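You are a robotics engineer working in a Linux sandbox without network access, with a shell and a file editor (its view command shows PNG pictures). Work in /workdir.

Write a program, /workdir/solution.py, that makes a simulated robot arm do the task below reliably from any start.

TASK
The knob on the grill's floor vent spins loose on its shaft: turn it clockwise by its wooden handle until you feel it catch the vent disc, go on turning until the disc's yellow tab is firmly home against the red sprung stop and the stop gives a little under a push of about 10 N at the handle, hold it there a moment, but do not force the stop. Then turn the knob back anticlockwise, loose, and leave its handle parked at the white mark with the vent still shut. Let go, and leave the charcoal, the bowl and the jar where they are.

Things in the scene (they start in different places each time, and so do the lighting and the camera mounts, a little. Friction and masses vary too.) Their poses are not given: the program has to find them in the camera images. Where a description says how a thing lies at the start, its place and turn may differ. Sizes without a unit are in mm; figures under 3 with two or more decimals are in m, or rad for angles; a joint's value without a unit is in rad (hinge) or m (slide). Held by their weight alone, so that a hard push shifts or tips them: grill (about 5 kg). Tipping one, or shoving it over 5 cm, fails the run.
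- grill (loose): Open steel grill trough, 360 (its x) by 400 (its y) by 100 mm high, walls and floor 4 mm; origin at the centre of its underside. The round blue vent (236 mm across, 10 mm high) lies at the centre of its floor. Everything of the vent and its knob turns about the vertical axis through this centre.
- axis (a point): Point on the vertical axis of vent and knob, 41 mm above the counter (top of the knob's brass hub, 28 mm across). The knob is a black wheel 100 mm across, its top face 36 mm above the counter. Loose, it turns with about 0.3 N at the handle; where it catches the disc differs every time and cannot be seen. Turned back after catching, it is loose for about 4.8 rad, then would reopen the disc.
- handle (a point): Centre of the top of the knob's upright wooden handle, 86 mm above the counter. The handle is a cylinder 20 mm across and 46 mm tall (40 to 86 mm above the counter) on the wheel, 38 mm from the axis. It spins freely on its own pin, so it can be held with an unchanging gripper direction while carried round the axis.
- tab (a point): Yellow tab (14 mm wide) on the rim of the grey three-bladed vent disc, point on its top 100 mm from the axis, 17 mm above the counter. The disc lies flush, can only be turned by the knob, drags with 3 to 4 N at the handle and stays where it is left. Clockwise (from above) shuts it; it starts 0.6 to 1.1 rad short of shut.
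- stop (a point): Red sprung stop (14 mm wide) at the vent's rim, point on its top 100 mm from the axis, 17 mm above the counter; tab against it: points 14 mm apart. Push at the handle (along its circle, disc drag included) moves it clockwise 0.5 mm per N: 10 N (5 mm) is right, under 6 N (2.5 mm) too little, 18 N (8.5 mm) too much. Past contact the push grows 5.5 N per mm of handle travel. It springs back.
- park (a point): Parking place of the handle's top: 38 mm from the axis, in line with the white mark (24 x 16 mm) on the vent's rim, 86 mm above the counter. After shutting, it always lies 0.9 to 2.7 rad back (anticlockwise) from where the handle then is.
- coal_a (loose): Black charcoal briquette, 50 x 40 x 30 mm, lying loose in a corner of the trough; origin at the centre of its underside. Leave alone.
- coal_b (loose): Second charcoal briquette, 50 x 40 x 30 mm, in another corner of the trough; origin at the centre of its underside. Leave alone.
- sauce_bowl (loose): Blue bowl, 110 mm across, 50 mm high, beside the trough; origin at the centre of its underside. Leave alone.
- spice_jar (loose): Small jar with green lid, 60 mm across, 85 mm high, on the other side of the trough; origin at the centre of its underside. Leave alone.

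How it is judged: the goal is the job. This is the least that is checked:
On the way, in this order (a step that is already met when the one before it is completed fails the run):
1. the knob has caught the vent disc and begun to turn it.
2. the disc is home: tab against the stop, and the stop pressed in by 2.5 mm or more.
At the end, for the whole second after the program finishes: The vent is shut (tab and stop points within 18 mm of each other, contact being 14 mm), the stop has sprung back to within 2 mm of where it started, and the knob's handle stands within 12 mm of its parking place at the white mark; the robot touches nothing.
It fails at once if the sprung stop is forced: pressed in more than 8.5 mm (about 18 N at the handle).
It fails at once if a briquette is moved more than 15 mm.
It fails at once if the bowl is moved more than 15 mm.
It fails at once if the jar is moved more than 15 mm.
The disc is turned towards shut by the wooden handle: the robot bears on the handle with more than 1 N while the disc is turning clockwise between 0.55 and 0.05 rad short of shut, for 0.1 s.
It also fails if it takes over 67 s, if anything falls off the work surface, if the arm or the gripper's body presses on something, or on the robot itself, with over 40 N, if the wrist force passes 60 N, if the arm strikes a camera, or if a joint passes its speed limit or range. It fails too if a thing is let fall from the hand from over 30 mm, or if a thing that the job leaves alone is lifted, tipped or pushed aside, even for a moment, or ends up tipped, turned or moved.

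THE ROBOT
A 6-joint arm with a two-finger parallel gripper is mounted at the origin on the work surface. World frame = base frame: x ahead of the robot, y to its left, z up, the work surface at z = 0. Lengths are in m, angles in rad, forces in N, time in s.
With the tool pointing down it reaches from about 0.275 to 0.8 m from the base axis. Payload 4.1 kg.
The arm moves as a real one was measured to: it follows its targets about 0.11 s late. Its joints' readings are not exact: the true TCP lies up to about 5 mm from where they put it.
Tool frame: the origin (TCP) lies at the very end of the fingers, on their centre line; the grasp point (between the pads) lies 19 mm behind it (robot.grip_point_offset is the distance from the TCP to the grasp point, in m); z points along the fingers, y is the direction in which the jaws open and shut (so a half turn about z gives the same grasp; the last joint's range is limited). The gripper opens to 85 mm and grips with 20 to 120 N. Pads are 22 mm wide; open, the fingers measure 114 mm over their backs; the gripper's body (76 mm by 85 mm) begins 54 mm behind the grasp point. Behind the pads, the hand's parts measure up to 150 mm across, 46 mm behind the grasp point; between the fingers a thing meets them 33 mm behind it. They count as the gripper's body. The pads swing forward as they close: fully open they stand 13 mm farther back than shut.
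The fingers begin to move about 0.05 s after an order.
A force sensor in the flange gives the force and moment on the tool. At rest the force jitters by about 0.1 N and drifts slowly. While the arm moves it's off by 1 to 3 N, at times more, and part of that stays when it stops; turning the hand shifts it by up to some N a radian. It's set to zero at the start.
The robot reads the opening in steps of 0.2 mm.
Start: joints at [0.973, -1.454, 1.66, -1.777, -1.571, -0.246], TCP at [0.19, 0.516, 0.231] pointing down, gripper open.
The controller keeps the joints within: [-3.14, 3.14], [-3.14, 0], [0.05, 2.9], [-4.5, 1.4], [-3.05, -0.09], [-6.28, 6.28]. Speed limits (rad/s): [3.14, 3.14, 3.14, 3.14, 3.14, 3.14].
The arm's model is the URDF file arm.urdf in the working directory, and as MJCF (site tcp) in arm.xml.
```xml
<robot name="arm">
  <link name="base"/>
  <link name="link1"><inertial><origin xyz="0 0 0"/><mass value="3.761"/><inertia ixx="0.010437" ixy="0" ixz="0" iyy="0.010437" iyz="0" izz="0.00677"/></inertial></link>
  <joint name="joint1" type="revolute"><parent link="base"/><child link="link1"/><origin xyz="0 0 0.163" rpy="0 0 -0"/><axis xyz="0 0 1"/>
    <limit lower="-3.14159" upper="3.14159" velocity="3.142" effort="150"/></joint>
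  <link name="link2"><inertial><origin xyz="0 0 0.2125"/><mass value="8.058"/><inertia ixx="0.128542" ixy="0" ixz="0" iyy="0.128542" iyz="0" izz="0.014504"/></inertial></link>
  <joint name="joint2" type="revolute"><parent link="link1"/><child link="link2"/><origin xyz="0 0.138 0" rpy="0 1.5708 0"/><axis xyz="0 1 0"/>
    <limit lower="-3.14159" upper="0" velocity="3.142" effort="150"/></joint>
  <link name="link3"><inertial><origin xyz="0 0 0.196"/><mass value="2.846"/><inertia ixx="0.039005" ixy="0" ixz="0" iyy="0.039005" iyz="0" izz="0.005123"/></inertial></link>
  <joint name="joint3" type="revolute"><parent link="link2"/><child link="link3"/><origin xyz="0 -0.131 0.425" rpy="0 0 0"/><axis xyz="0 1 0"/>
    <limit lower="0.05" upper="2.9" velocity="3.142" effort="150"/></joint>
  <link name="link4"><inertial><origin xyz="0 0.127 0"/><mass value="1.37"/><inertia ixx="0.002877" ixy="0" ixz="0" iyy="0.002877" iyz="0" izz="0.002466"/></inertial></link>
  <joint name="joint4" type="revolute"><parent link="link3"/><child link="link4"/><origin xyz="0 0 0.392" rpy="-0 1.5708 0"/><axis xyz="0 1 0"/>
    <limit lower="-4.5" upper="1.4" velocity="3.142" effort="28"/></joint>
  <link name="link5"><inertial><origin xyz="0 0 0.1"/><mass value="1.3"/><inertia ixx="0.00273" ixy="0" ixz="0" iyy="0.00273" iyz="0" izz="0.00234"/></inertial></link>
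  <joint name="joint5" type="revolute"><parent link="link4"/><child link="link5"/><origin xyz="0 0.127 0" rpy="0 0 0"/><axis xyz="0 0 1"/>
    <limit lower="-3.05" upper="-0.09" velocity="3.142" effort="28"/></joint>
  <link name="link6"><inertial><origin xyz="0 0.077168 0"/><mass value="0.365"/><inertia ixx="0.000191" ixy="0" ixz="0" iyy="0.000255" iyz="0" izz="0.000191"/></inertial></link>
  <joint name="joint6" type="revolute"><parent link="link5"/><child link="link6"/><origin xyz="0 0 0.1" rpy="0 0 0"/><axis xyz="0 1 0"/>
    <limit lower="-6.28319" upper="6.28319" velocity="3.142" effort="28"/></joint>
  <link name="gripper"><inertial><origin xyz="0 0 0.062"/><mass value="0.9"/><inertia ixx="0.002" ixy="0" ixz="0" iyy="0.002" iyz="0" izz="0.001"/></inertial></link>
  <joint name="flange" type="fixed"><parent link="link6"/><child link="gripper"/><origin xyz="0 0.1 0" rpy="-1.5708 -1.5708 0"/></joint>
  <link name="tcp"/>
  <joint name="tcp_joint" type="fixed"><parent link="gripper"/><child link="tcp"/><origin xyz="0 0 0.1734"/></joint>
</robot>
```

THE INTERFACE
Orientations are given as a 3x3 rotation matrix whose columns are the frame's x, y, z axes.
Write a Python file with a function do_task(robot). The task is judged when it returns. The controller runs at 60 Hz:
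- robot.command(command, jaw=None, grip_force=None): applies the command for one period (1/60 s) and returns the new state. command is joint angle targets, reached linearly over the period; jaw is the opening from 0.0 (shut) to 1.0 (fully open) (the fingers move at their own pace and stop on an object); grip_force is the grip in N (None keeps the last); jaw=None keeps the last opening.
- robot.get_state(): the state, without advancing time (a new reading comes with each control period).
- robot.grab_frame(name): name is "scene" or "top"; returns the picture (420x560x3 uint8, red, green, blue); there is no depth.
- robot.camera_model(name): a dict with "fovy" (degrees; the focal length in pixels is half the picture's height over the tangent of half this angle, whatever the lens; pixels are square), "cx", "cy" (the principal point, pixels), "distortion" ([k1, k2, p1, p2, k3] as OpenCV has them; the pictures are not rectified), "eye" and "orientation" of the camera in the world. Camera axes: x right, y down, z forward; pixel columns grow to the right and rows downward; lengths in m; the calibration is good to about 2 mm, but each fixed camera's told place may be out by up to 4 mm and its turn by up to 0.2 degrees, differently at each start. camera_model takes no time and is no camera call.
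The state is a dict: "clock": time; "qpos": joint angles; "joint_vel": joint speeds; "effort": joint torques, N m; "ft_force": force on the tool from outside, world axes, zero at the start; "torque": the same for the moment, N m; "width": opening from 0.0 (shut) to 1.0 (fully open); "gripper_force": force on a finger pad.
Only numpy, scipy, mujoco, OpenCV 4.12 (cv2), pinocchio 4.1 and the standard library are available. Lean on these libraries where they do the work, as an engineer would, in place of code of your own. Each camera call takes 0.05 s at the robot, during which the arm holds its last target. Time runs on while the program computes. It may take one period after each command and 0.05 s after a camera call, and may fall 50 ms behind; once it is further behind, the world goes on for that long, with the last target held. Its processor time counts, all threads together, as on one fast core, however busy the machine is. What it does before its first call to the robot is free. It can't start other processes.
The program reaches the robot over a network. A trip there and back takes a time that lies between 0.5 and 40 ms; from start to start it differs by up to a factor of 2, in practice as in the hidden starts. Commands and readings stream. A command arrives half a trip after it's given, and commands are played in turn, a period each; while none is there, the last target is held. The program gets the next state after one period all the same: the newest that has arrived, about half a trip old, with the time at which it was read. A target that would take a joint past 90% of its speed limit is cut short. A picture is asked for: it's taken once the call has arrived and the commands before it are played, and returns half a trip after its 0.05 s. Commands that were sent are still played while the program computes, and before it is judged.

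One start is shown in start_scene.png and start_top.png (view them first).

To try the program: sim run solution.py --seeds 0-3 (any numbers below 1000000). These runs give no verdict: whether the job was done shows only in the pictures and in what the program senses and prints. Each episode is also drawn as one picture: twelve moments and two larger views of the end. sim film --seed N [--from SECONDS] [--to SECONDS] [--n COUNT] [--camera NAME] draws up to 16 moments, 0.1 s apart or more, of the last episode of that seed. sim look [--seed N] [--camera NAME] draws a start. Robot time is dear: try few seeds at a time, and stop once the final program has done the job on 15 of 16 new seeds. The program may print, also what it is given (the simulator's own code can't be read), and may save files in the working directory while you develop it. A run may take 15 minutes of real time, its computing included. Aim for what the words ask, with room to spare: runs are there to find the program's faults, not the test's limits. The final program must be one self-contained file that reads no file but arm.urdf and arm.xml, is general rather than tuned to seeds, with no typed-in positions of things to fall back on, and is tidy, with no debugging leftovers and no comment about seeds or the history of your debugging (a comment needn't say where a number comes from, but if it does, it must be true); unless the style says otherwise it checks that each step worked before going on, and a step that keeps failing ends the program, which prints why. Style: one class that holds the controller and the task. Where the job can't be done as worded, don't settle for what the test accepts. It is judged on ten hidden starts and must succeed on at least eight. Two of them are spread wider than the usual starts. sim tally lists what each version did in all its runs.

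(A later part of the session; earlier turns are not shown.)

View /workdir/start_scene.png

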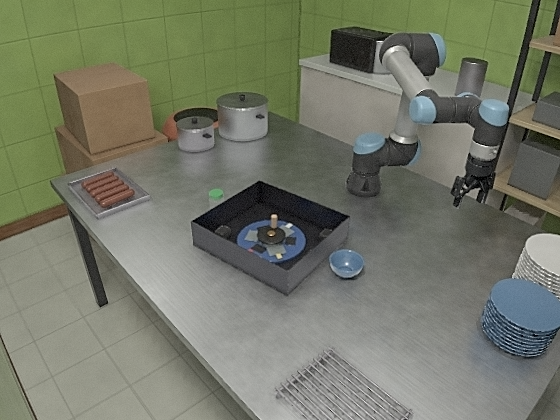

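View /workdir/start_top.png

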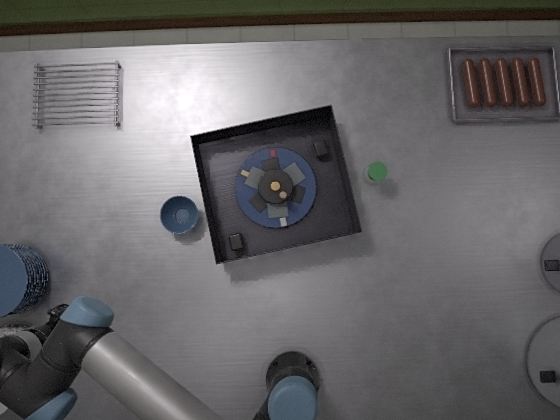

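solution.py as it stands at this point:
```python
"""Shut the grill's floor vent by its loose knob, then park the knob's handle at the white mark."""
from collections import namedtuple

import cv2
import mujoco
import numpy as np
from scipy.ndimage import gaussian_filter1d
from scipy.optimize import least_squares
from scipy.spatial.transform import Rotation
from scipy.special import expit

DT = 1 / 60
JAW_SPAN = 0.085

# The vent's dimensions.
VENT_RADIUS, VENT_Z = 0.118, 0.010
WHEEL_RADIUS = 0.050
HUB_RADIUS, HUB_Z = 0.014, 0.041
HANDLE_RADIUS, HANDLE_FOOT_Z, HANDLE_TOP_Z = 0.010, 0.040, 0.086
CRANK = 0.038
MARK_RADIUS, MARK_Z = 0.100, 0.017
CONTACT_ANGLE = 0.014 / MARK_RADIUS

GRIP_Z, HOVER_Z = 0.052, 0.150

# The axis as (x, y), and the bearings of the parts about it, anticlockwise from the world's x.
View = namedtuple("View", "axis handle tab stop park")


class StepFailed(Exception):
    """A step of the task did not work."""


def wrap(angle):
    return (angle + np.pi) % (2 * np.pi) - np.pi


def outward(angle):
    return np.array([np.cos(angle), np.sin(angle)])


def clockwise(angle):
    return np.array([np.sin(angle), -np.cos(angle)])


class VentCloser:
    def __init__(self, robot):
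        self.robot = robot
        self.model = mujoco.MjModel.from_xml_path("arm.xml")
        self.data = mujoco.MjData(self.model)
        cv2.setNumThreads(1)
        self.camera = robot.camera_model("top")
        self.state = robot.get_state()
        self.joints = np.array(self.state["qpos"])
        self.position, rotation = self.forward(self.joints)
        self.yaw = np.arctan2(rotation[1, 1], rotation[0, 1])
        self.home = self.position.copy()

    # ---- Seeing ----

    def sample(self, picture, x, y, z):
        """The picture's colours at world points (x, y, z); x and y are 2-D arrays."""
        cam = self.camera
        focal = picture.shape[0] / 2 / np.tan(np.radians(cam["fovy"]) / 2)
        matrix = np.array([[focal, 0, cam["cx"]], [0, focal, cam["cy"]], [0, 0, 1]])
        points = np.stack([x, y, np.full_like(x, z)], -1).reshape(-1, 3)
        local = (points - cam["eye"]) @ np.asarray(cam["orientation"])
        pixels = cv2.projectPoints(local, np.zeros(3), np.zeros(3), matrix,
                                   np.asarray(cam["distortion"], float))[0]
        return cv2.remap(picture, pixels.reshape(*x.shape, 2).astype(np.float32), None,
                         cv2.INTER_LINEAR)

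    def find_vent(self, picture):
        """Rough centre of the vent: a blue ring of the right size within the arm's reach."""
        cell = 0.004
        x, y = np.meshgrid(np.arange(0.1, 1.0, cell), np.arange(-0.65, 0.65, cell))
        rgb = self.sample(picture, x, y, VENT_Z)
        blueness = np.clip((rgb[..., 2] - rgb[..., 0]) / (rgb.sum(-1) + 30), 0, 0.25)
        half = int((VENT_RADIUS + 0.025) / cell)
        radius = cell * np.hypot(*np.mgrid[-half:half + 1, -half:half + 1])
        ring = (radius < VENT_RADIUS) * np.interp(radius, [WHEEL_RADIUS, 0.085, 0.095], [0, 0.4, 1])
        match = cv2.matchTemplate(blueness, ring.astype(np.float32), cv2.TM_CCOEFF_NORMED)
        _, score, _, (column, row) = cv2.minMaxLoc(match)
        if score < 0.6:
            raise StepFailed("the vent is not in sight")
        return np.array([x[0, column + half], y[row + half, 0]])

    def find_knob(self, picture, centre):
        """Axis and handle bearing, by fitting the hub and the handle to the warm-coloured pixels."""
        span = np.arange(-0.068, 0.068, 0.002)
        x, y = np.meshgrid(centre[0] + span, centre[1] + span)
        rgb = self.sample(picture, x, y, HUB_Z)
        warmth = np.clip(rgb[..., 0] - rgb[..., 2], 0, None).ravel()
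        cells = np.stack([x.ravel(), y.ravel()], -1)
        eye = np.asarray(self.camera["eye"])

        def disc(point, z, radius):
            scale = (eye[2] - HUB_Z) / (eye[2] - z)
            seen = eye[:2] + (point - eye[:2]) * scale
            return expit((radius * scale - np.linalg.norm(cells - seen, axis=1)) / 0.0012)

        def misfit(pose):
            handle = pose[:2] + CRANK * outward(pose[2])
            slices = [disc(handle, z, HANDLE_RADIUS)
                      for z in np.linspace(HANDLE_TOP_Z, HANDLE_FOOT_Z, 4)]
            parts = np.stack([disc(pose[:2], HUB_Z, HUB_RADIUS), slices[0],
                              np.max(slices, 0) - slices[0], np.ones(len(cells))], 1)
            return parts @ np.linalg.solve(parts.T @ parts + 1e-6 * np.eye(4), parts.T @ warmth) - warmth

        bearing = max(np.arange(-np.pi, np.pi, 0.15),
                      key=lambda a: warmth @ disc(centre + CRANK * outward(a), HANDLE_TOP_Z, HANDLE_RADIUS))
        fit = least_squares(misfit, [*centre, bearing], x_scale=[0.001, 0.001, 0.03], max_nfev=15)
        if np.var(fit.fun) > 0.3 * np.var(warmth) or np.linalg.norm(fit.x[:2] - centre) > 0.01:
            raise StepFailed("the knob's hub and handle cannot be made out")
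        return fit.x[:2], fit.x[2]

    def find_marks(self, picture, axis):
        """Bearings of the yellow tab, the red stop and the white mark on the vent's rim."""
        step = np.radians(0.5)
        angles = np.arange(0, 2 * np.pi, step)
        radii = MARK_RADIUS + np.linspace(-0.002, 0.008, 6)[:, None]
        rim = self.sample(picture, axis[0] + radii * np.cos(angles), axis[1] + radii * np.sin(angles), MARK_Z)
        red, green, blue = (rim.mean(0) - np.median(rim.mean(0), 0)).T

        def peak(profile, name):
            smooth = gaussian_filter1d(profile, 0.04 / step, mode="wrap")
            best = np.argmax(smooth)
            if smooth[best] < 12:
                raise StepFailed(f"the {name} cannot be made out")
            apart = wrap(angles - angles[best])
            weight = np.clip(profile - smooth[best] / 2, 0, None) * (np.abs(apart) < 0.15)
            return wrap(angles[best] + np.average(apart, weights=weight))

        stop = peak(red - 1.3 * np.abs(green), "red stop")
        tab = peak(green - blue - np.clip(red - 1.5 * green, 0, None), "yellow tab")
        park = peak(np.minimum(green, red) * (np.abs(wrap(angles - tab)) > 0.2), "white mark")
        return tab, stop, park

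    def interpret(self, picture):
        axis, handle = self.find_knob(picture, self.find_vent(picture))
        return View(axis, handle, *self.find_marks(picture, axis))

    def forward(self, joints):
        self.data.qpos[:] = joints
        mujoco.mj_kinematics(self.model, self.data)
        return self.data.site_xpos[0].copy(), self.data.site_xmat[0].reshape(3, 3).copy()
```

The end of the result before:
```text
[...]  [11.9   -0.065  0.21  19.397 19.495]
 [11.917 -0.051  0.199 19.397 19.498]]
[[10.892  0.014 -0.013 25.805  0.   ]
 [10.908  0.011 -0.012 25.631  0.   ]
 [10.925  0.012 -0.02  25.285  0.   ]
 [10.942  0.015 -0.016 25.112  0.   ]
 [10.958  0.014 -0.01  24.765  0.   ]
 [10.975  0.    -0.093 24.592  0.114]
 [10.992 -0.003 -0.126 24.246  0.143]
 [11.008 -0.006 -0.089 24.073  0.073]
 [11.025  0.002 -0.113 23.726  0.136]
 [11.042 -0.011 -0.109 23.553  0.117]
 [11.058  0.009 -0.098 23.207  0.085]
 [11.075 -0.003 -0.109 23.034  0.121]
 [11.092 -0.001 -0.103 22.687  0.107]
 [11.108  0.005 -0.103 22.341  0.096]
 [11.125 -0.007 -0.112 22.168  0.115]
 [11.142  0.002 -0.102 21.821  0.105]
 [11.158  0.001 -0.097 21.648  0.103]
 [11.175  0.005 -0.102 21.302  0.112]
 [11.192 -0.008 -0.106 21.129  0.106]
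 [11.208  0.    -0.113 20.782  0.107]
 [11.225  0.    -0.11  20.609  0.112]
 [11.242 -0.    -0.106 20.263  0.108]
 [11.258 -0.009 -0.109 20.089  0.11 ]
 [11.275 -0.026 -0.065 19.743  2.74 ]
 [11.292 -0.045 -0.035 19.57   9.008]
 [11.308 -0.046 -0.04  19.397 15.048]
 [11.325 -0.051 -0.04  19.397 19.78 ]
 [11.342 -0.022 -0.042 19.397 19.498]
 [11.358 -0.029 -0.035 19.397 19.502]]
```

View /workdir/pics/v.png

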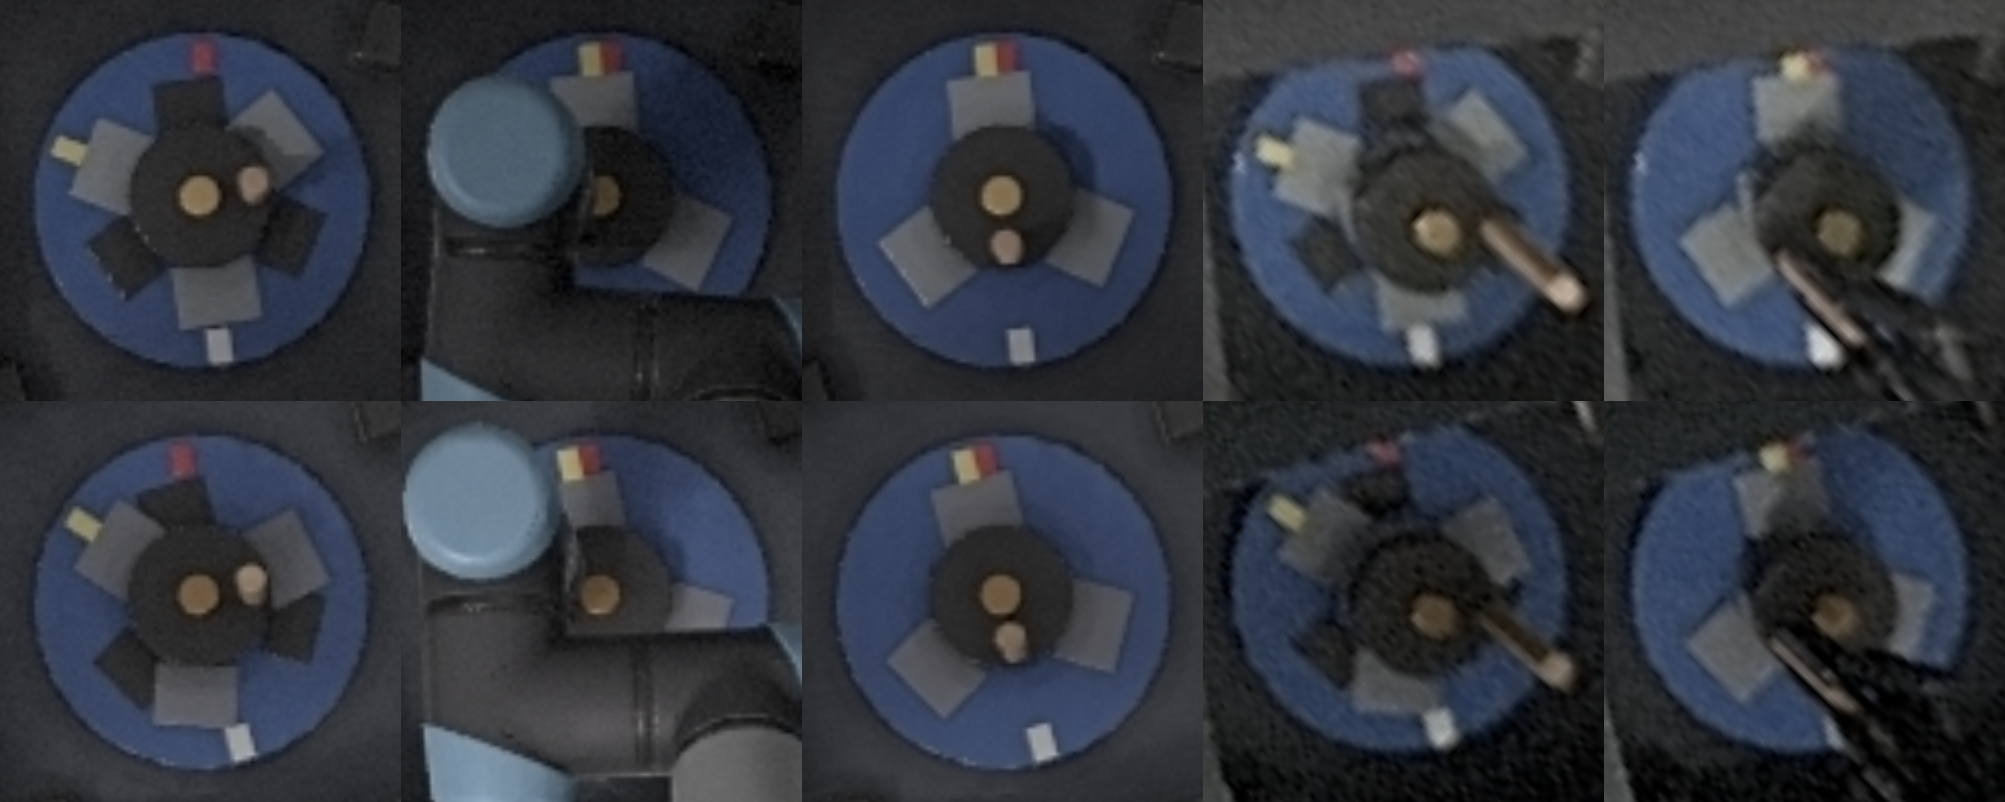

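```bash
cd /workdir; python3 - <<'E'
s=open('dev/base.py').read()
see=s[s.index("    # ---- Seeing ----"):s.index("    def interpret")].replace("StepFailed","RuntimeError")
head='''"""Shut the grill's floor vent by its loose knob, then park the knob's handle at the white mark.

The top camera gives the vent's axis and the bearings of its parts. The fingers then feel for the
handle, which takes out the offset between camera and arm. The handle is carried round the axis,
yielding to sideways force, and the catch and the stop are felt at the wrist. A last look checks
the result. Bearings are angles about the vent's axis, anticlockwise from the world's x.
"""
from collections import deque
from types import SimpleNamespace

import cv2
import mujoco
import numpy as np
from scipy.ndimage import gaussian_filter1d
from scipy.optimize import least_squares
from scipy.spatial.transform import Rotation
from scipy.special import expit

# The robot (m, s, N throughout).
DT = 1 / 60
ARM_LAG = 0.14
JAW_SPAN = 0.085

# The vent.
VENT_RADIUS, VENT_Z = 0.118, 0.010
WHEEL_RADIUS = 0.050
HUB_RADIUS, HUB_Z = 0.014, 0.041
HANDLE_RADIUS, HANDLE_FOOT_Z, HANDLE_TOP_Z = 0.010, 0.040, 0.086
CRANK = 0.038
MARK_RADIUS, MARK_Z = 0.100, 0.017
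CONTACT_ANGLE = 0.014 / MARK_RADIUS
LOOSE_ANGLE = 4.8
LOOSE_PUSH = 0.3

# Taking hold.
GRIP_Z, HOVER_Z = 0.052, 0.160
CLEAR_OPENING = 0.056
FEEL_SPEED = 0.020
TOUCH_MOMENT = 0.035        # N m
LIGHT_GRIP, FIRM_GRIP = 20, 40

# Turning; speeds and lengths are along the handle's circle.
LOOSE_SPEED, DRAG_SPEED, PRESS_SPEED = 0.016, 0.008, 0.003
SPEED_UP, SLOW_DOWN = 0.015, 0.15
YIELD_GAIN = 0.0005         # m/s per N
CATCH_STEP = 1.7
SLOW_ZONE = 0.005
HOME_PUSH, HOLD_TIME = 10.0, 1.2
FORCE_LIMIT = 20.0

# Checking and retrying.
SHUT_TOLERANCE, STOP_TOLERANCE, PARK_TOLERANCE = 0.003, 0.002, 0.006
ATTEMPTS = 3
LAST_START = 42.0


def wrap(angle):
    return (angle + np.pi) % (2 * np.pi) - np.pi


def outward(angle):
    return np.array([np.cos(angle), np.sin(angle)])


def clockwise(angle):
    return np.array([np.sin(angle), -np.cos(angle)])


class VentCloser:
    """Controller and task. A step that does not work raises RuntimeError with the reason."""

    def __init__(self, robot):
        cv2.setNumThreads(1)
        self.model = mujoco.MjModel.from_xml_path("arm.xml")
        self.data = mujoco.MjData(self.model)
        self.robot = robot
        self.camera = robot.camera_model("top")
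        self.state = robot.get_state()

        # What is being commanded; the tool points down and yaw is the direction the jaws move in.
        self.joints = np.array(self.state["qpos"])
        self.position, rotation = self.tool_pose(self.joints)
        self.yaw = np.arctan2(rotation[1, 1], rotation[0, 1])
        self.opening, self.grip = JAW_SPAN, LIGHT_GRIP
        self.home = self.position.copy()

        # The handle's circle in the arm's own coordinates, and the force reading with no load.
        self.centre, self.bearing, self.speed = None, None, 0.0
        self.force_zero = np.zeros(3)
        self.pushes = deque(maxlen=60)
        self.pressed = False

'''
tail='''    def look(self):
        """Axis, bearings and the angle the disc is short of shut. The arm must be out of the way."""
        picture = np.mean([self.robot.grab_frame("top") for _ in range(3)], 0, dtype=np.float32)
        axis, handle = self.find_knob(picture, self.find_vent(picture))
        tab, stop, park = self.find_marks(picture, axis)
        return SimpleNamespace(axis=axis, handle=handle, stop=stop, park=park,
                               ajar=wrap(tab - stop) - CONTACT_ANGLE)

    # ---- Moving ----

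    def tool_pose(self, joints):
        self.data.qpos[:] = joints
        mujoco.mj_kinematics(self.model, self.data)
        tcp = self.data.site("tcp")
        return tcp.xpos.copy(), tcp.xmat.reshape(3, 3).copy()

    def step(self):
        """Command the present position, yaw and opening for one control period."""
        cos, sin = outward(self.yaw)
        goal = np.array([[-sin, cos, 0], [cos, sin, 0], [0, 0, -1]])
        joints, jacobian = self.joints.copy(), np.zeros((6, 6))
        for _ in range(3):
            position, rotation = self.tool_pose(joints)
            mujoco.mj_comPos(self.model, self.data)
            mujoco.mj_jacSite(self.model, self.data, jacobian[:3], jacobian[3:], self.model.site("tcp").id)
            error = np.r_[self.position - position, Rotation.from_matrix(goal @ rotation.T).as_rotvec()]
            joints += np.linalg.solve(jacobian, error)
        if np.abs(joints - self.joints).max() > 0.1:
            raise RuntimeError("the arm cannot reach there")
        self.joints = joints
        self.state = self.robot.command(joints, jaw=self.opening / JAW_SPAN, grip_force=self.grip)

    def rest(self, seconds):
        """Hold still; returns the mean force and moment over the second half of the time."""
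        readings = []
        for _ in range(round(seconds / DT)):
            self.step()
            readings.append([self.state["ft_force"], self.state["torque"]])
        return np.mean(readings[len(readings) // 2:], 0)

    def move(self, goal, yaw=None, speed=0.28, bump=np.inf):
        """Smooth straight move; gives up if the vertical force rises by more than `bump`."""
        start, start_yaw, start_force = self.position, self.yaw, self.state["ft_force"][2]
        way, turn = np.asarray(goal) - start, 0.0 if yaw is None else yaw - start_yaw
        seconds = max(0.4, np.linalg.norm(way) / speed, abs(turn) / 1.2)
        for u in np.linspace(0, 1, round(seconds / DT) + 1)[1:]:
            share = u ** 3 * (10 - 15 * u + 6 * u * u)
            self.position, self.yaw = start + share * way, start_yaw + share * turn
            self.step()
            if self.state["ft_force"][2] - start_force > bump:
                raise RuntimeError("the fingers bumped into something on the way down")

    # ---- Taking hold and letting go ----

    def feel_for_handle(self):
        """Close the still hand until a finger meets the handle; returns the way to its centre."""
        _, moment_zero = self.rest(0.5)
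        along, across = outward(self.yaw), clockwise(self.yaw)
        moments, widths = deque([0.0] * 3, maxlen=3), deque(maxlen=3)
        while self.opening > HANDLE_RADIUS:
            self.opening -= FEEL_SPEED * DT
            self.step()
            # A sideways touch shows more clearly in the moment than in the force.
            moments.append((self.state["torque"] - moment_zero)[:2] @ across)
            widths.append(self.state["width"] * JAW_SPAN)
            if abs(np.median(moments)) > TOUCH_MOMENT or self.state["gripper_force"] > 3:
                return np.sign(np.median(moments)) * max(widths[0] / 2 - HANDLE_RADIUS, 0) * along
        raise RuntimeError("the fingers did not meet the handle")

    def holding(self):
        width = self.state["width"] * JAW_SPAN
        return abs(width - 2 * HANDLE_RADIUS) < 0.004 and self.state["gripper_force"] > LIGHT_GRIP / 2

    def take_handle(self, view):
        """Feel for the handle across its circle and then along it, and grip it in the middle."""
        handle = view.axis + CRANK * outward(view.handle)
        across_yaw = self.yaw + wrap(2 * (view.handle - self.yaw)) / 2
        along_yaw = across_yaw + np.copysign(np.pi / 2, self.yaw - across_yaw)
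        self.opening, self.grip = CLEAR_OPENING, LIGHT_GRIP
        self.move([*handle, HOVER_Z], across_yaw)
        self.rest(0.2)
        self.move([*handle, GRIP_Z], speed=0.07, bump=8)

        handle = handle + self.feel_for_handle()
        self.opening = CLEAR_OPENING
        self.rest(0.3)
        self.move([*handle, GRIP_Z], along_yaw)
        self.force_zero, _ = self.rest(0.5)
        handle = handle + self.feel_for_handle()
        self.move([*handle, GRIP_Z])

        while self.opening > HANDLE_RADIUS:
            self.opening -= 2 * FEEL_SPEED * DT
            self.step()
        self.opening, self.grip = 0.0, FIRM_GRIP
        self.rest(0.4)
        if not self.holding():
            raise RuntimeError("the handle is not between the pads")
        self.centre, self.bearing, self.speed = handle - CRANK * outward(view.handle), view.handle, 0.0

    def withdraw(self):
        """Let go, rise out of the trough and clear the camera's view."""
        self.opening = CLEAR_OPENING
        if self.position[2] < HOVER_Z:
            self.rest(0.6)
            self.move([*self.position[:2], HOVER_Z], speed=0.12)
        self.move(self.home)
        self.rest(0.2)

    # ---- Turning ----

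    def crank(self, speed):
        """Carry the handle clockwise for one period; returns the clockwise push on it, smoothed."""
        change = SPEED_UP if abs(speed) > abs(self.speed) else SLOW_DOWN
        self.speed += np.clip(speed - self.speed, -change * DT, change * DT)
        self.bearing -= self.speed * DT / CRANK
        felt_at = self.bearing + self.speed * ARM_LAG / CRANK
        force = self.state["ft_force"] - self.force_zero
        self.centre = self.centre + YIELD_GAIN * DT * (force[:2] @ outward(felt_at)) * outward(felt_at)
        self.position = np.array([*(self.centre + CRANK * outward(self.bearing)), GRIP_Z])
        self.step()

        force = self.state["ft_force"] - self.force_zero
        if np.linalg.norm(force) > FORCE_LIMIT:
            raise RuntimeError("the knob resists too hard")
        if not self.holding():
            raise RuntimeError("the handle slipped from the fingers")
        self.pushes.append(-force[:2] @ clockwise(felt_at))
        return np.mean(list(self.pushes)[-5:])

    def find_catch(self, speed, last_bearing):
        """Turn the loose knob until the push steps up; returns the push read while it was loose."""
        while self.bearing > last_bearing:
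            push = self.crank(speed)
            loose = np.median(list(self.pushes)[:30])
            if push - loose > CATCH_STEP:
                return loose
        raise RuntimeError("the knob never caught the disc")

    def drag_disc(self, until, loose):
        """Turn the disc to the bearing `until`; returns the pushes read, or None if it runs loose."""
        pushes = []
        while self.bearing > until:
            push = self.crank(DRAG_SPEED)
            if push - loose > 0.7 * HOME_PUSH:
                break
            pushes.append(push)
            if len(pushes) == 30 and np.median(pushes[10:]) - loose < CATCH_STEP:
                return None
        return pushes

    def press_home(self, contact, bias):
        """Creep on to the stop, met at about the bearing `contact`, and hold the push against it."""
        held, deadline = [], self.state["clock"] + 10
        push = self.crank(PRESS_SPEED) - bias
        while len(held) * DT < HOLD_TIME:
            push = self.crank(np.clip(1.5 * YIELD_GAIN * (HOME_PUSH - push), -PRESS_SPEED, PRESS_SPEED)) - bias
            if held or push > HOME_PUSH - 0.3:
                held.append(push)
            past = (contact - self.bearing) * CRANK
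            if past > 0.010 or self.state["clock"] > deadline:
                raise RuntimeError("the stop was not felt where it should be")
        if past < -0.003:
            raise RuntimeError("the disc jammed short of the stop")
        print(f"disc home: held {np.mean(held):.1f} N (peak {max(held):.1f} N), "
              f"{past * 1000:.1f} mm past the expected contact")

    def shut_vent(self, ajar):
        """Catch the disc, which is the angle `ajar` short of shut, and press it home."""
        # With the tab already near the stop there is no room to slow down after the catch.
        speed = LOOSE_SPEED if ajar * CRANK > 2 * SLOW_ZONE else DRAG_SPEED
        last_bearing = self.bearing - LOOSE_ANGLE - 0.7
        self.pushes.extend([LOOSE_PUSH] * self.pushes.maxlen)
        drag = None
        while drag is None:
            loose = self.find_catch(speed, last_bearing)
            contact = self.bearing + self.speed * (ARM_LAG + 3 * DT) / CRANK - ajar
            drag = self.drag_disc(contact + SLOW_ZONE / CRANK, loose)
        # The disc's drag is steady, so a change in its reading is the sensor's drift.
        drift = np.median(drag[-30:]) - np.median(drag[10:40]) if len(drag) > 60 else 0.0
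        self.press_home(contact, loose - LOOSE_PUSH + np.clip(drift, -2, 2))
        self.pressed = True

    def park_handle(self, park):
        """Turn the loose knob to the white mark's bearing."""
        # From the stop the way is always anticlockwise; only a small correction may go clockwise.
        goal = self.bearing + (park - self.bearing + 0.6) % (2 * np.pi) - 0.6
        if goal - self.bearing > LOOSE_ANGLE - 1:
            goal -= 2 * np.pi
        while abs(remaining := (self.bearing - goal) * CRANK) > 0.0002:
            self.crank(np.clip(3 * remaining, -LOOSE_SPEED, LOOSE_SPEED))
        for _ in range(round(0.4 / DT)):
            self.crank(0.0)

    # ---- The task ----

    def is_shut(self, view):
        return self.pressed and view.ajar * MARK_RADIUS < SHUT_TOLERANCE

    def shortfall(self, view, stop_at_start):
        """What the picture shows to be still wrong, or None."""
        stop_in = wrap(stop_at_start - view.stop) * MARK_RADIUS
        off_mark = abs(wrap(view.handle - view.park)) * CRANK
        print(f"seen: tab {view.ajar * MARK_RADIUS * 1000:.1f} mm from the stop, "
              f"stop {stop_in * 1000:.1f} mm in, handle {off_mark * 1000:.1f} mm from the mark")
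        if not self.is_shut(view):
            return "the vent is not shut"
        if abs(stop_in) > STOP_TOLERANCE:
            return "the stop has not sprung back"
        if off_mark > PARK_TOLERANCE:
            return "the handle is not at the white mark"
        return None

    def run(self):
        stop_at_start = None
        for attempt in range(1, ATTEMPTS + 1):
            try:
                view = self.look()
                if stop_at_start is None:
                    stop_at_start = view.stop
                self.take_handle(view)
                if not self.is_shut(view):
                    self.shut_vent(view.ajar)
                self.park_handle(view.park)
                self.withdraw()
                problem = self.shortfall(self.look(), stop_at_start)
            except RuntimeError as error:
                problem = str(error)
                self.withdraw()
            if problem is None:
                print("done: the vent is shut and the handle is parked")
                return
            print(f"attempt {attempt} failed: {problem}")
            if self.state["clock"] > LAST_START:
                break
        print(f"giving up: {problem}")


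def do_task(robot):
    VentCloser(robot).run()
'''
open('solution.py','w').write(head+see+tail)
E
cat > dev/wrap_tail.py <<'E'

import pickle
class Dev(VentCloser):
    L=[];V=[];P=[];ph=0
    def step(s):
        super().step();t=s.state
        s.L.append(np.r_[t['clock'],s.ph,s.position,t['ft_force']-s.force_zero,t['torque'],t['width']*85,t['gripper_force'],s.bearing or 0,s.centre if s.centre is not None else [0,0],s.pushes[-1] if s.pushes else 0])
    def find_vent(s,p):s.P.append(p);return super().find_vent(p)
    def look(s):v=super().look();s.V.append(vars(v));return v
    def feel_for_handle(s):d=super().feel_for_handle();print('feel',(d*1000).round(1));return d
    def shut_vent(s,a):s.ph=1;s.b0=s.bearing;super().shut_vent(a)
    def drag_disc(s,u,l):d=super().drag_disc(u,l);print('catch after',round(s.b0-u,2),'loose',round(l,2),'drag',d and (np.round([np.median(d[10:40]),np.median(d[-30:])],2),len(d)));return d
    def press_home(s,c,b):super().press_home(c,b);s.H=np.mean([s.robot.grab_frame('top') for _ in range(2)],0,dtype=np.float32)
    def withdraw(s):s.ph=2;super().withdraw()
def do_task(robot):
    d=Dev(robot);d.H=None;d.run()
    pickle.dump((np.array(d.L),d.V,d.P,d.H,d.camera),open('data/r_%.5f.pkl'%d.camera['eye'][0],'wb'));print('%.5f'%d.camera['eye'][0])
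E
cat solution.py dev/wrap_tail.py > dev/dev.py; sim run dev/dev.py --seeds 2-4
```

```bash
cd /workdir; mkdir -p looks; for s in $(seq 100 139); do f=$(sim look --seed $s --camera top | awk '{print $2}'); mv $f looks/$s.png; done
cat > dev/tl.py <<'E'
import sys,pickle,glob;sys.path.insert(0,'.')
from solution import *
cam=pickle.load(open('data/g_0.36400.pkl','rb'))['top_m'];T=[]
for f in sorted(glob.glob('looks/*.png')):
    im=cv2.imread(f)[...,::-1].copy()
    v=VentCloser.__new__(VentCloser);v.camera=cam;v.robot=SimpleNamespace(grab_frame=lambda n:im)
    try:w=v.look()
    except RuntimeError as e:print(f,e);continue
    print(f,w.axis.round(3),np.round([w.handle,w.stop,w.ajar,wrap(w.park-w.stop)],3))
    s=np.arange(.13,-.13,-.0012);y,x=np.meshgrid(w.axis[1]+s,w.axis[0]+s)
    P=lambda p:tuple(int(round((.13-k)/.0012)) for k in (p-w.axis)[::-1])
    a=v.sample(im,x,y,.017).astype(np.uint8)
    for k in (w.stop,w.park,w.stop+w.ajar+.14):cv2.circle(a,P(w.axis+.1*outward(k)),2,(0,255,0),-1)
    e=cam['eye'];h=e[:2]+(w.axis+CRANK*outward(w.handle)-e[:2])*(e[2]-.017)/(e[2]-.086)
    cv2.circle(a,P(h),9,(0,255,0));T.append(a)
while len(T)%8:T.append(T[0]*0)
cv2.imwrite('pics/v.png',np.vstack([np.hstack(T[i:i+8]) for i in range(0,len(T),8)])[...,::-1])
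E
python3 dev/tl.py
```

View /workdir/pics/v.png

```text
seed 2: ran (36.21 s, 0.2 s of it while the program computed)
  peaks (forces smoothed over 0.04 s; joint_speed as a share of its limit): {'wrist_N': 12.1, 'joint_speed': 0.69}
  printed:
    feel [-1.8  0.2]
    feel [-0.3 -3.6]
    catch after 1.86 loose 0.52 drag (array([3.86, 4.01]), 202)
    disc home: held 9.9 N (peak 10.2 N), 4.8 mm past the expected contact
    seen: tab -1.2 mm from the stop, stop -0.5 mm in, handle 0.2 mm from the mark
    done: the vent is shut and the handle is parked
    0.36190
seed 3: ran (42.08 s, 0.09 s of it while the program computed)
  peaks (forces smoothed over 0.04 s; joint_speed as a share of its limit): {'wrist_N': 12.19, 'joint_speed': 0.69}
  printed:
    feel [-0.4 -1.1]
    feel [-0.9  0.3]
    catch after 3.46 loose 0.49 drag (array([3.63, 3.24]), 250)
    disc home: held 9.8 N (peak 10.0 N), 4.5 mm past the expected contact
    seen: tab -1.5 mm from the stop, stop -1.0 mm in, handle 0.5 mm from the mark
    done: the vent is shut and the handle is parked
    0.39154
seed 4: ran (54.6 s, 0.4 s of it while the program computed)
  peaks (forces smoothed over 0.04 s; joint_speed as a share of its limit): {'wrist_N': 11.3, 'joint_speed': 0.69}
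  printed:
    feel [ 4.6 -1.4]
    feel [-0.3 -1.1]
    catch after 2.22 loose 0.56 drag (array([3.32, 2.88]), 152)
    disc home: held 9.8 N (peak 10.1 N), 4.7 mm past the expected contact
    seen: tab -1.5 mm from the stop, stop -2.6 mm in, handle 0.9 mm from the mark
    attempt 1 failed: the stop has not sprung back
    feel [ 4.1 -0.3]
    feel [-0.2 -2.5]
    seen: tab -1.4 mm from the stop, stop -2.6 mm in, handle 0.5 mm from the mark
    attempt 2 failed: the stop has not sprung back
    giving up: the stop has not sprung back
    0.38087
seed 2 drawn, picture: /workdir/pics/film_9_2.png
seed 3 drawn, picture: /workdir/pics/film_9_3.png
seed 4 drawn, picture: /workdir/pics/film_9_4.png
3 run
```

```text
looks/100.png [ 0.533 -0.054] [ 2.842 -0.665  0.6   -3.001]
looks/101.png [0.588 0.088] [-0.351  0.36   0.828 -3.   ]
looks/102.png [ 0.52  -0.057] [-2.593 -0.823  0.646 -3.012]
looks/103.png the knob's hub and handle cannot be made out
looks/104.png [ 0.558 -0.037] [-2.731 -0.7    0.825 -2.992]
looks/105.png [0.478 0.164] [-3.06  -0.065  0.734 -2.992]
looks/106.png [ 0.494 -0.004] [-1.29  -0.193  1.068 -3.012]
looks/107.png the knob's hub and handle cannot be made out
looks/108.png [ 0.585 -0.039] [-1.086 -0.102  1.062 -2.988]
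looks/109.png [0.554 0.155] [-1.947 -0.321  0.834 -2.988]
looks/110.png [0.583 0.018] [-2.551  0.095  0.69  -2.994]
looks/111.png [ 0.592 -0.13 ] [ 2.904 -0.352  0.669 -3.007]
looks/112.png [0.505 0.083] [-1.222 -0.411  1.029 -3.011]
looks/113.png [0.514 0.016] [-2.368  0.385  0.675 -2.986]
looks/114.png [ 0.49 -0.07] [-2.73  -0.308  0.823 -3.034]
looks/115.png [ 0.545 -0.043] [-2.375  0.21   0.99  -3.   ]
looks/116.png [0.494 0.03 ] [-0.978  0.651  0.716 -2.995]
looks/117.png [ 0.529 -0.205] [-2.277 -0.284  0.648 -2.998]
looks/118.png [0.507 0.127] [-3.219 -0.251  0.599 -3.007]
looks/119.png the knob's hub and handle cannot be made out
looks/120.png [ 0.602 -0.085] [-0.973  0.004  1.031 -2.997]
looks/121.png the knob's hub and handle cannot be made out
looks/122.png [ 0.579 -0.105] [-2.357 -0.574  0.777 -3.014]
looks/123.png [ 0.414 -0.227] [-1.905 -0.719  0.981 -3.003]
looks/124.png [ 0.517 -0.033] [-1.641 -0.175  0.638 -2.955]
looks/125.png [0.509 0.115] [ 0.047  0.005  0.959 -3.005]
looks/126.png [0.501 0.096] [-3.037  0.634  0.937 -2.983]
looks/127.png the knob's hub and handle cannot be made out
looks/128.png [ 0.508 -0.024] [-3.069  0.082  0.6   -3.019]
looks/129.png [ 0.575 -0.19 ] [-2.59   0.442  0.92  -2.997]
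looks/130.png [ 0.419 -0.205] [-2.713 -0.815  1.07  -3.003]
looks/131.png [0.51  0.108] [-1.534 -0.208  0.962 -2.99 ]
looks/132.png [0.479 0.056] [-1.535  0.13   0.688 -3.015]
looks/133.png [ 0.603 -0.026] [-2.29  -0.253  0.645 -2.991]
looks/134.png [0.538 0.12 ] [-0.664  0.409  0.951 -3.012]
looks/135.png [0.573 0.051] [-0.273  0.679  0.847 -3.005]
looks/136.png [ 0.521 -0.044] [-2.183 -0.082  0.612 -3.01 ]
looks/137.png [ 0.538 -0.06 ] [-2.332  0.348  0.721 -2.989]
looks/138.png [ 0.485 -0.01 ] [-1.661 -0.008  0.888 -3.01 ]
looks/139.png [0.589 0.087] [-2.558 -0.847  1.089 -2.998]
```

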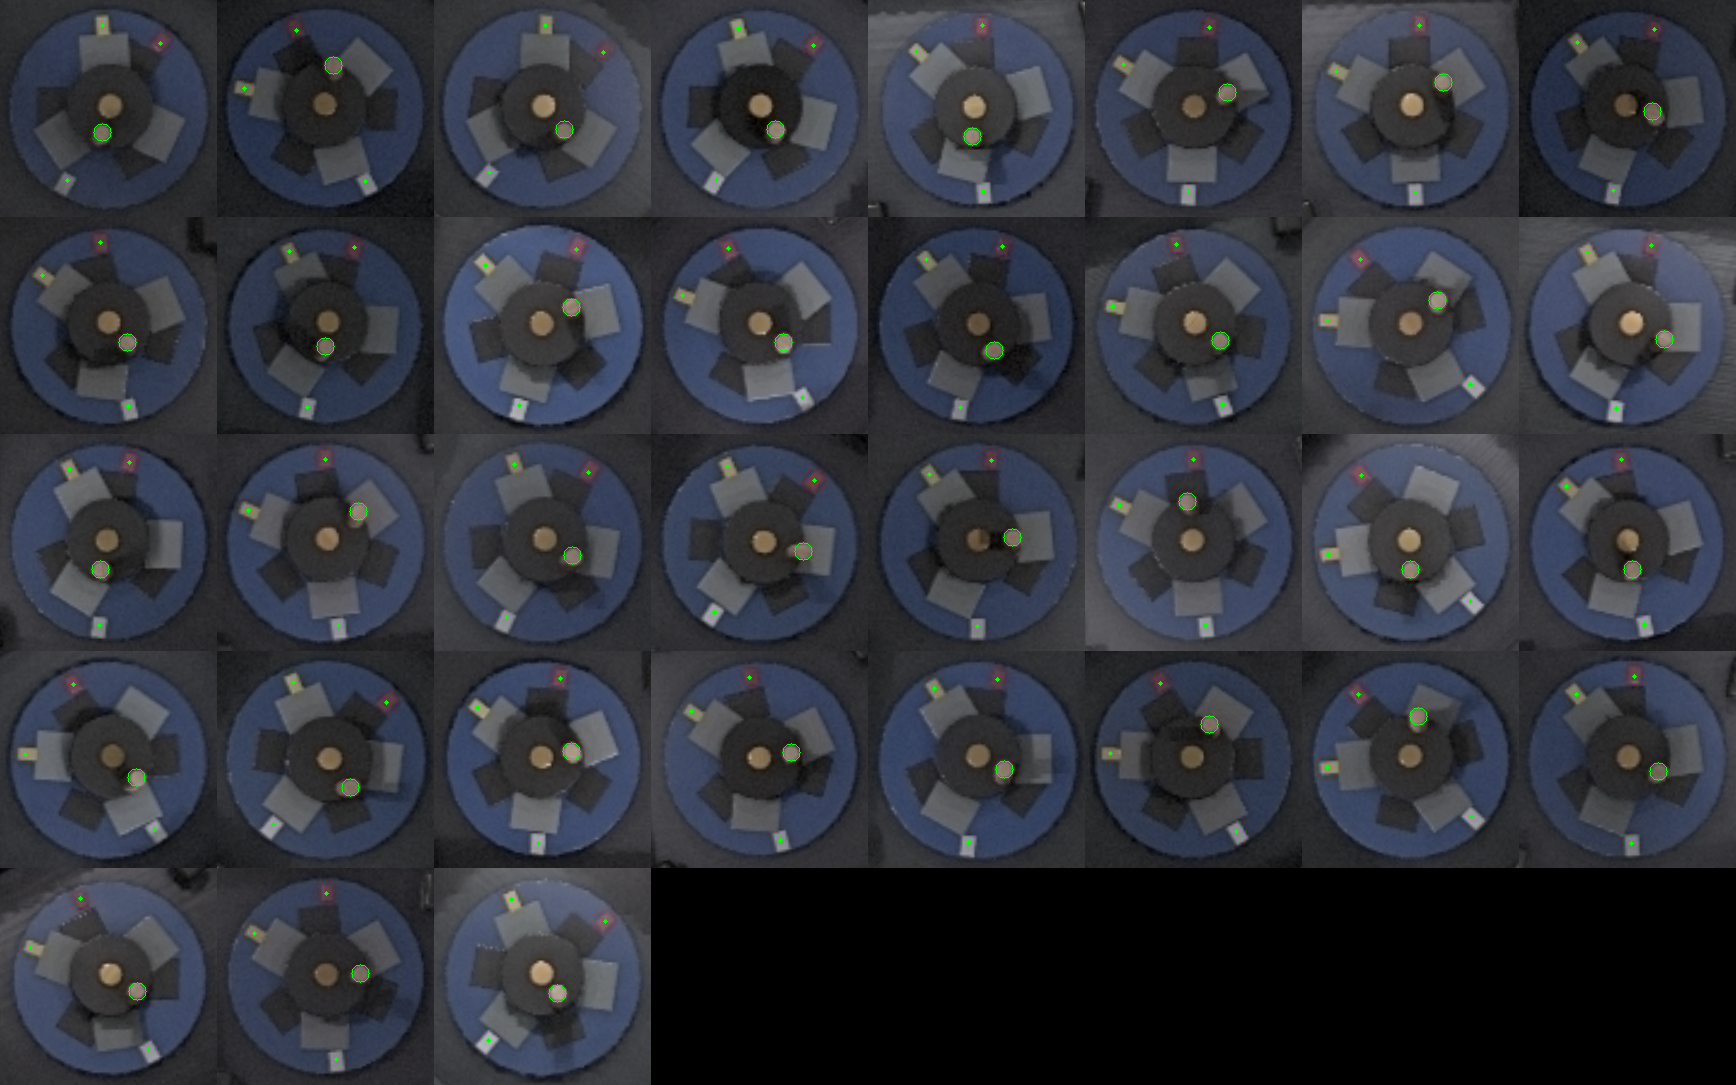

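```bash
cd /workdir; cat > dev/tf.py <<'E'
import sys,pickle,glob;sys.path.insert(0,'.')
from solution import *
cam=pickle.load(open('data/g_0.36400.pkl','rb'))['top_m'];T=[];T2=[]
L,V,P,H,c4=pickle.load(open('data/r_0.38087.pkl','rb'));print(*V,sep='\n')
for im,c in [(cv2.imread('looks/%d.png'%k)[...,::-1].astype(np.float32),cam) for k in(103,107,119,121,127)]+[(P[0],c4),(P[1],c4)]:
    v=VentCloser.__new__(VentCloser);v.camera=c;a=v.find_vent(im)
    s=np.arange(.14,-.14,-.001);y,x=np.meshgrid(a[1]+s,a[0]+s);r=v.sample(im,x,y,.01)
    T.append(r);T2.append(np.repeat(np.clip(128+3*(r[...,:1]-r[...,2:]),0,255),3,2))
cv2.imwrite('pics/v.png',np.vstack([np.hstack(T),np.hstack(T2)])[...,::-1].astype(np.uint8))
E
python3 dev/tf.py
```

View /workdir/pics/v.png

```text
{'axis': array([0.56815759, 0.00473907]), 'handle': np.float64(2.8380079480546376), 'stop': np.float64(-0.1928143868279335), 'park': np.float64(3.0871038062984075), 'ajar': np.float64(0.7485893517590508)}
{'axis': array([0.56851616, 0.00430223]), 'handle': np.float64(-3.223891309703659), 'stop': np.float64(-0.1668921029176058), 'park': np.float64(3.0824269206957595), 'ajar': np.float64(-0.014978083748606735)}
{'axis': array([0.56848532, 0.00426503]), 'handle': np.float64(-3.223223993215794), 'stop': np.float64(-0.16628690450304973), 'park': np.float64(3.0819537866481532), 'ajar': np.float64(-0.015106452592067526)}
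{'axis': array([0.56848632, 0.00425377]), 'handle': np.float64(-3.213384988972518), 'stop': np.float64(-0.16668440320849598), 'park': np.float64(3.0822207737731375), 'ajar': np.float64(-0.014295365334869942)}
```

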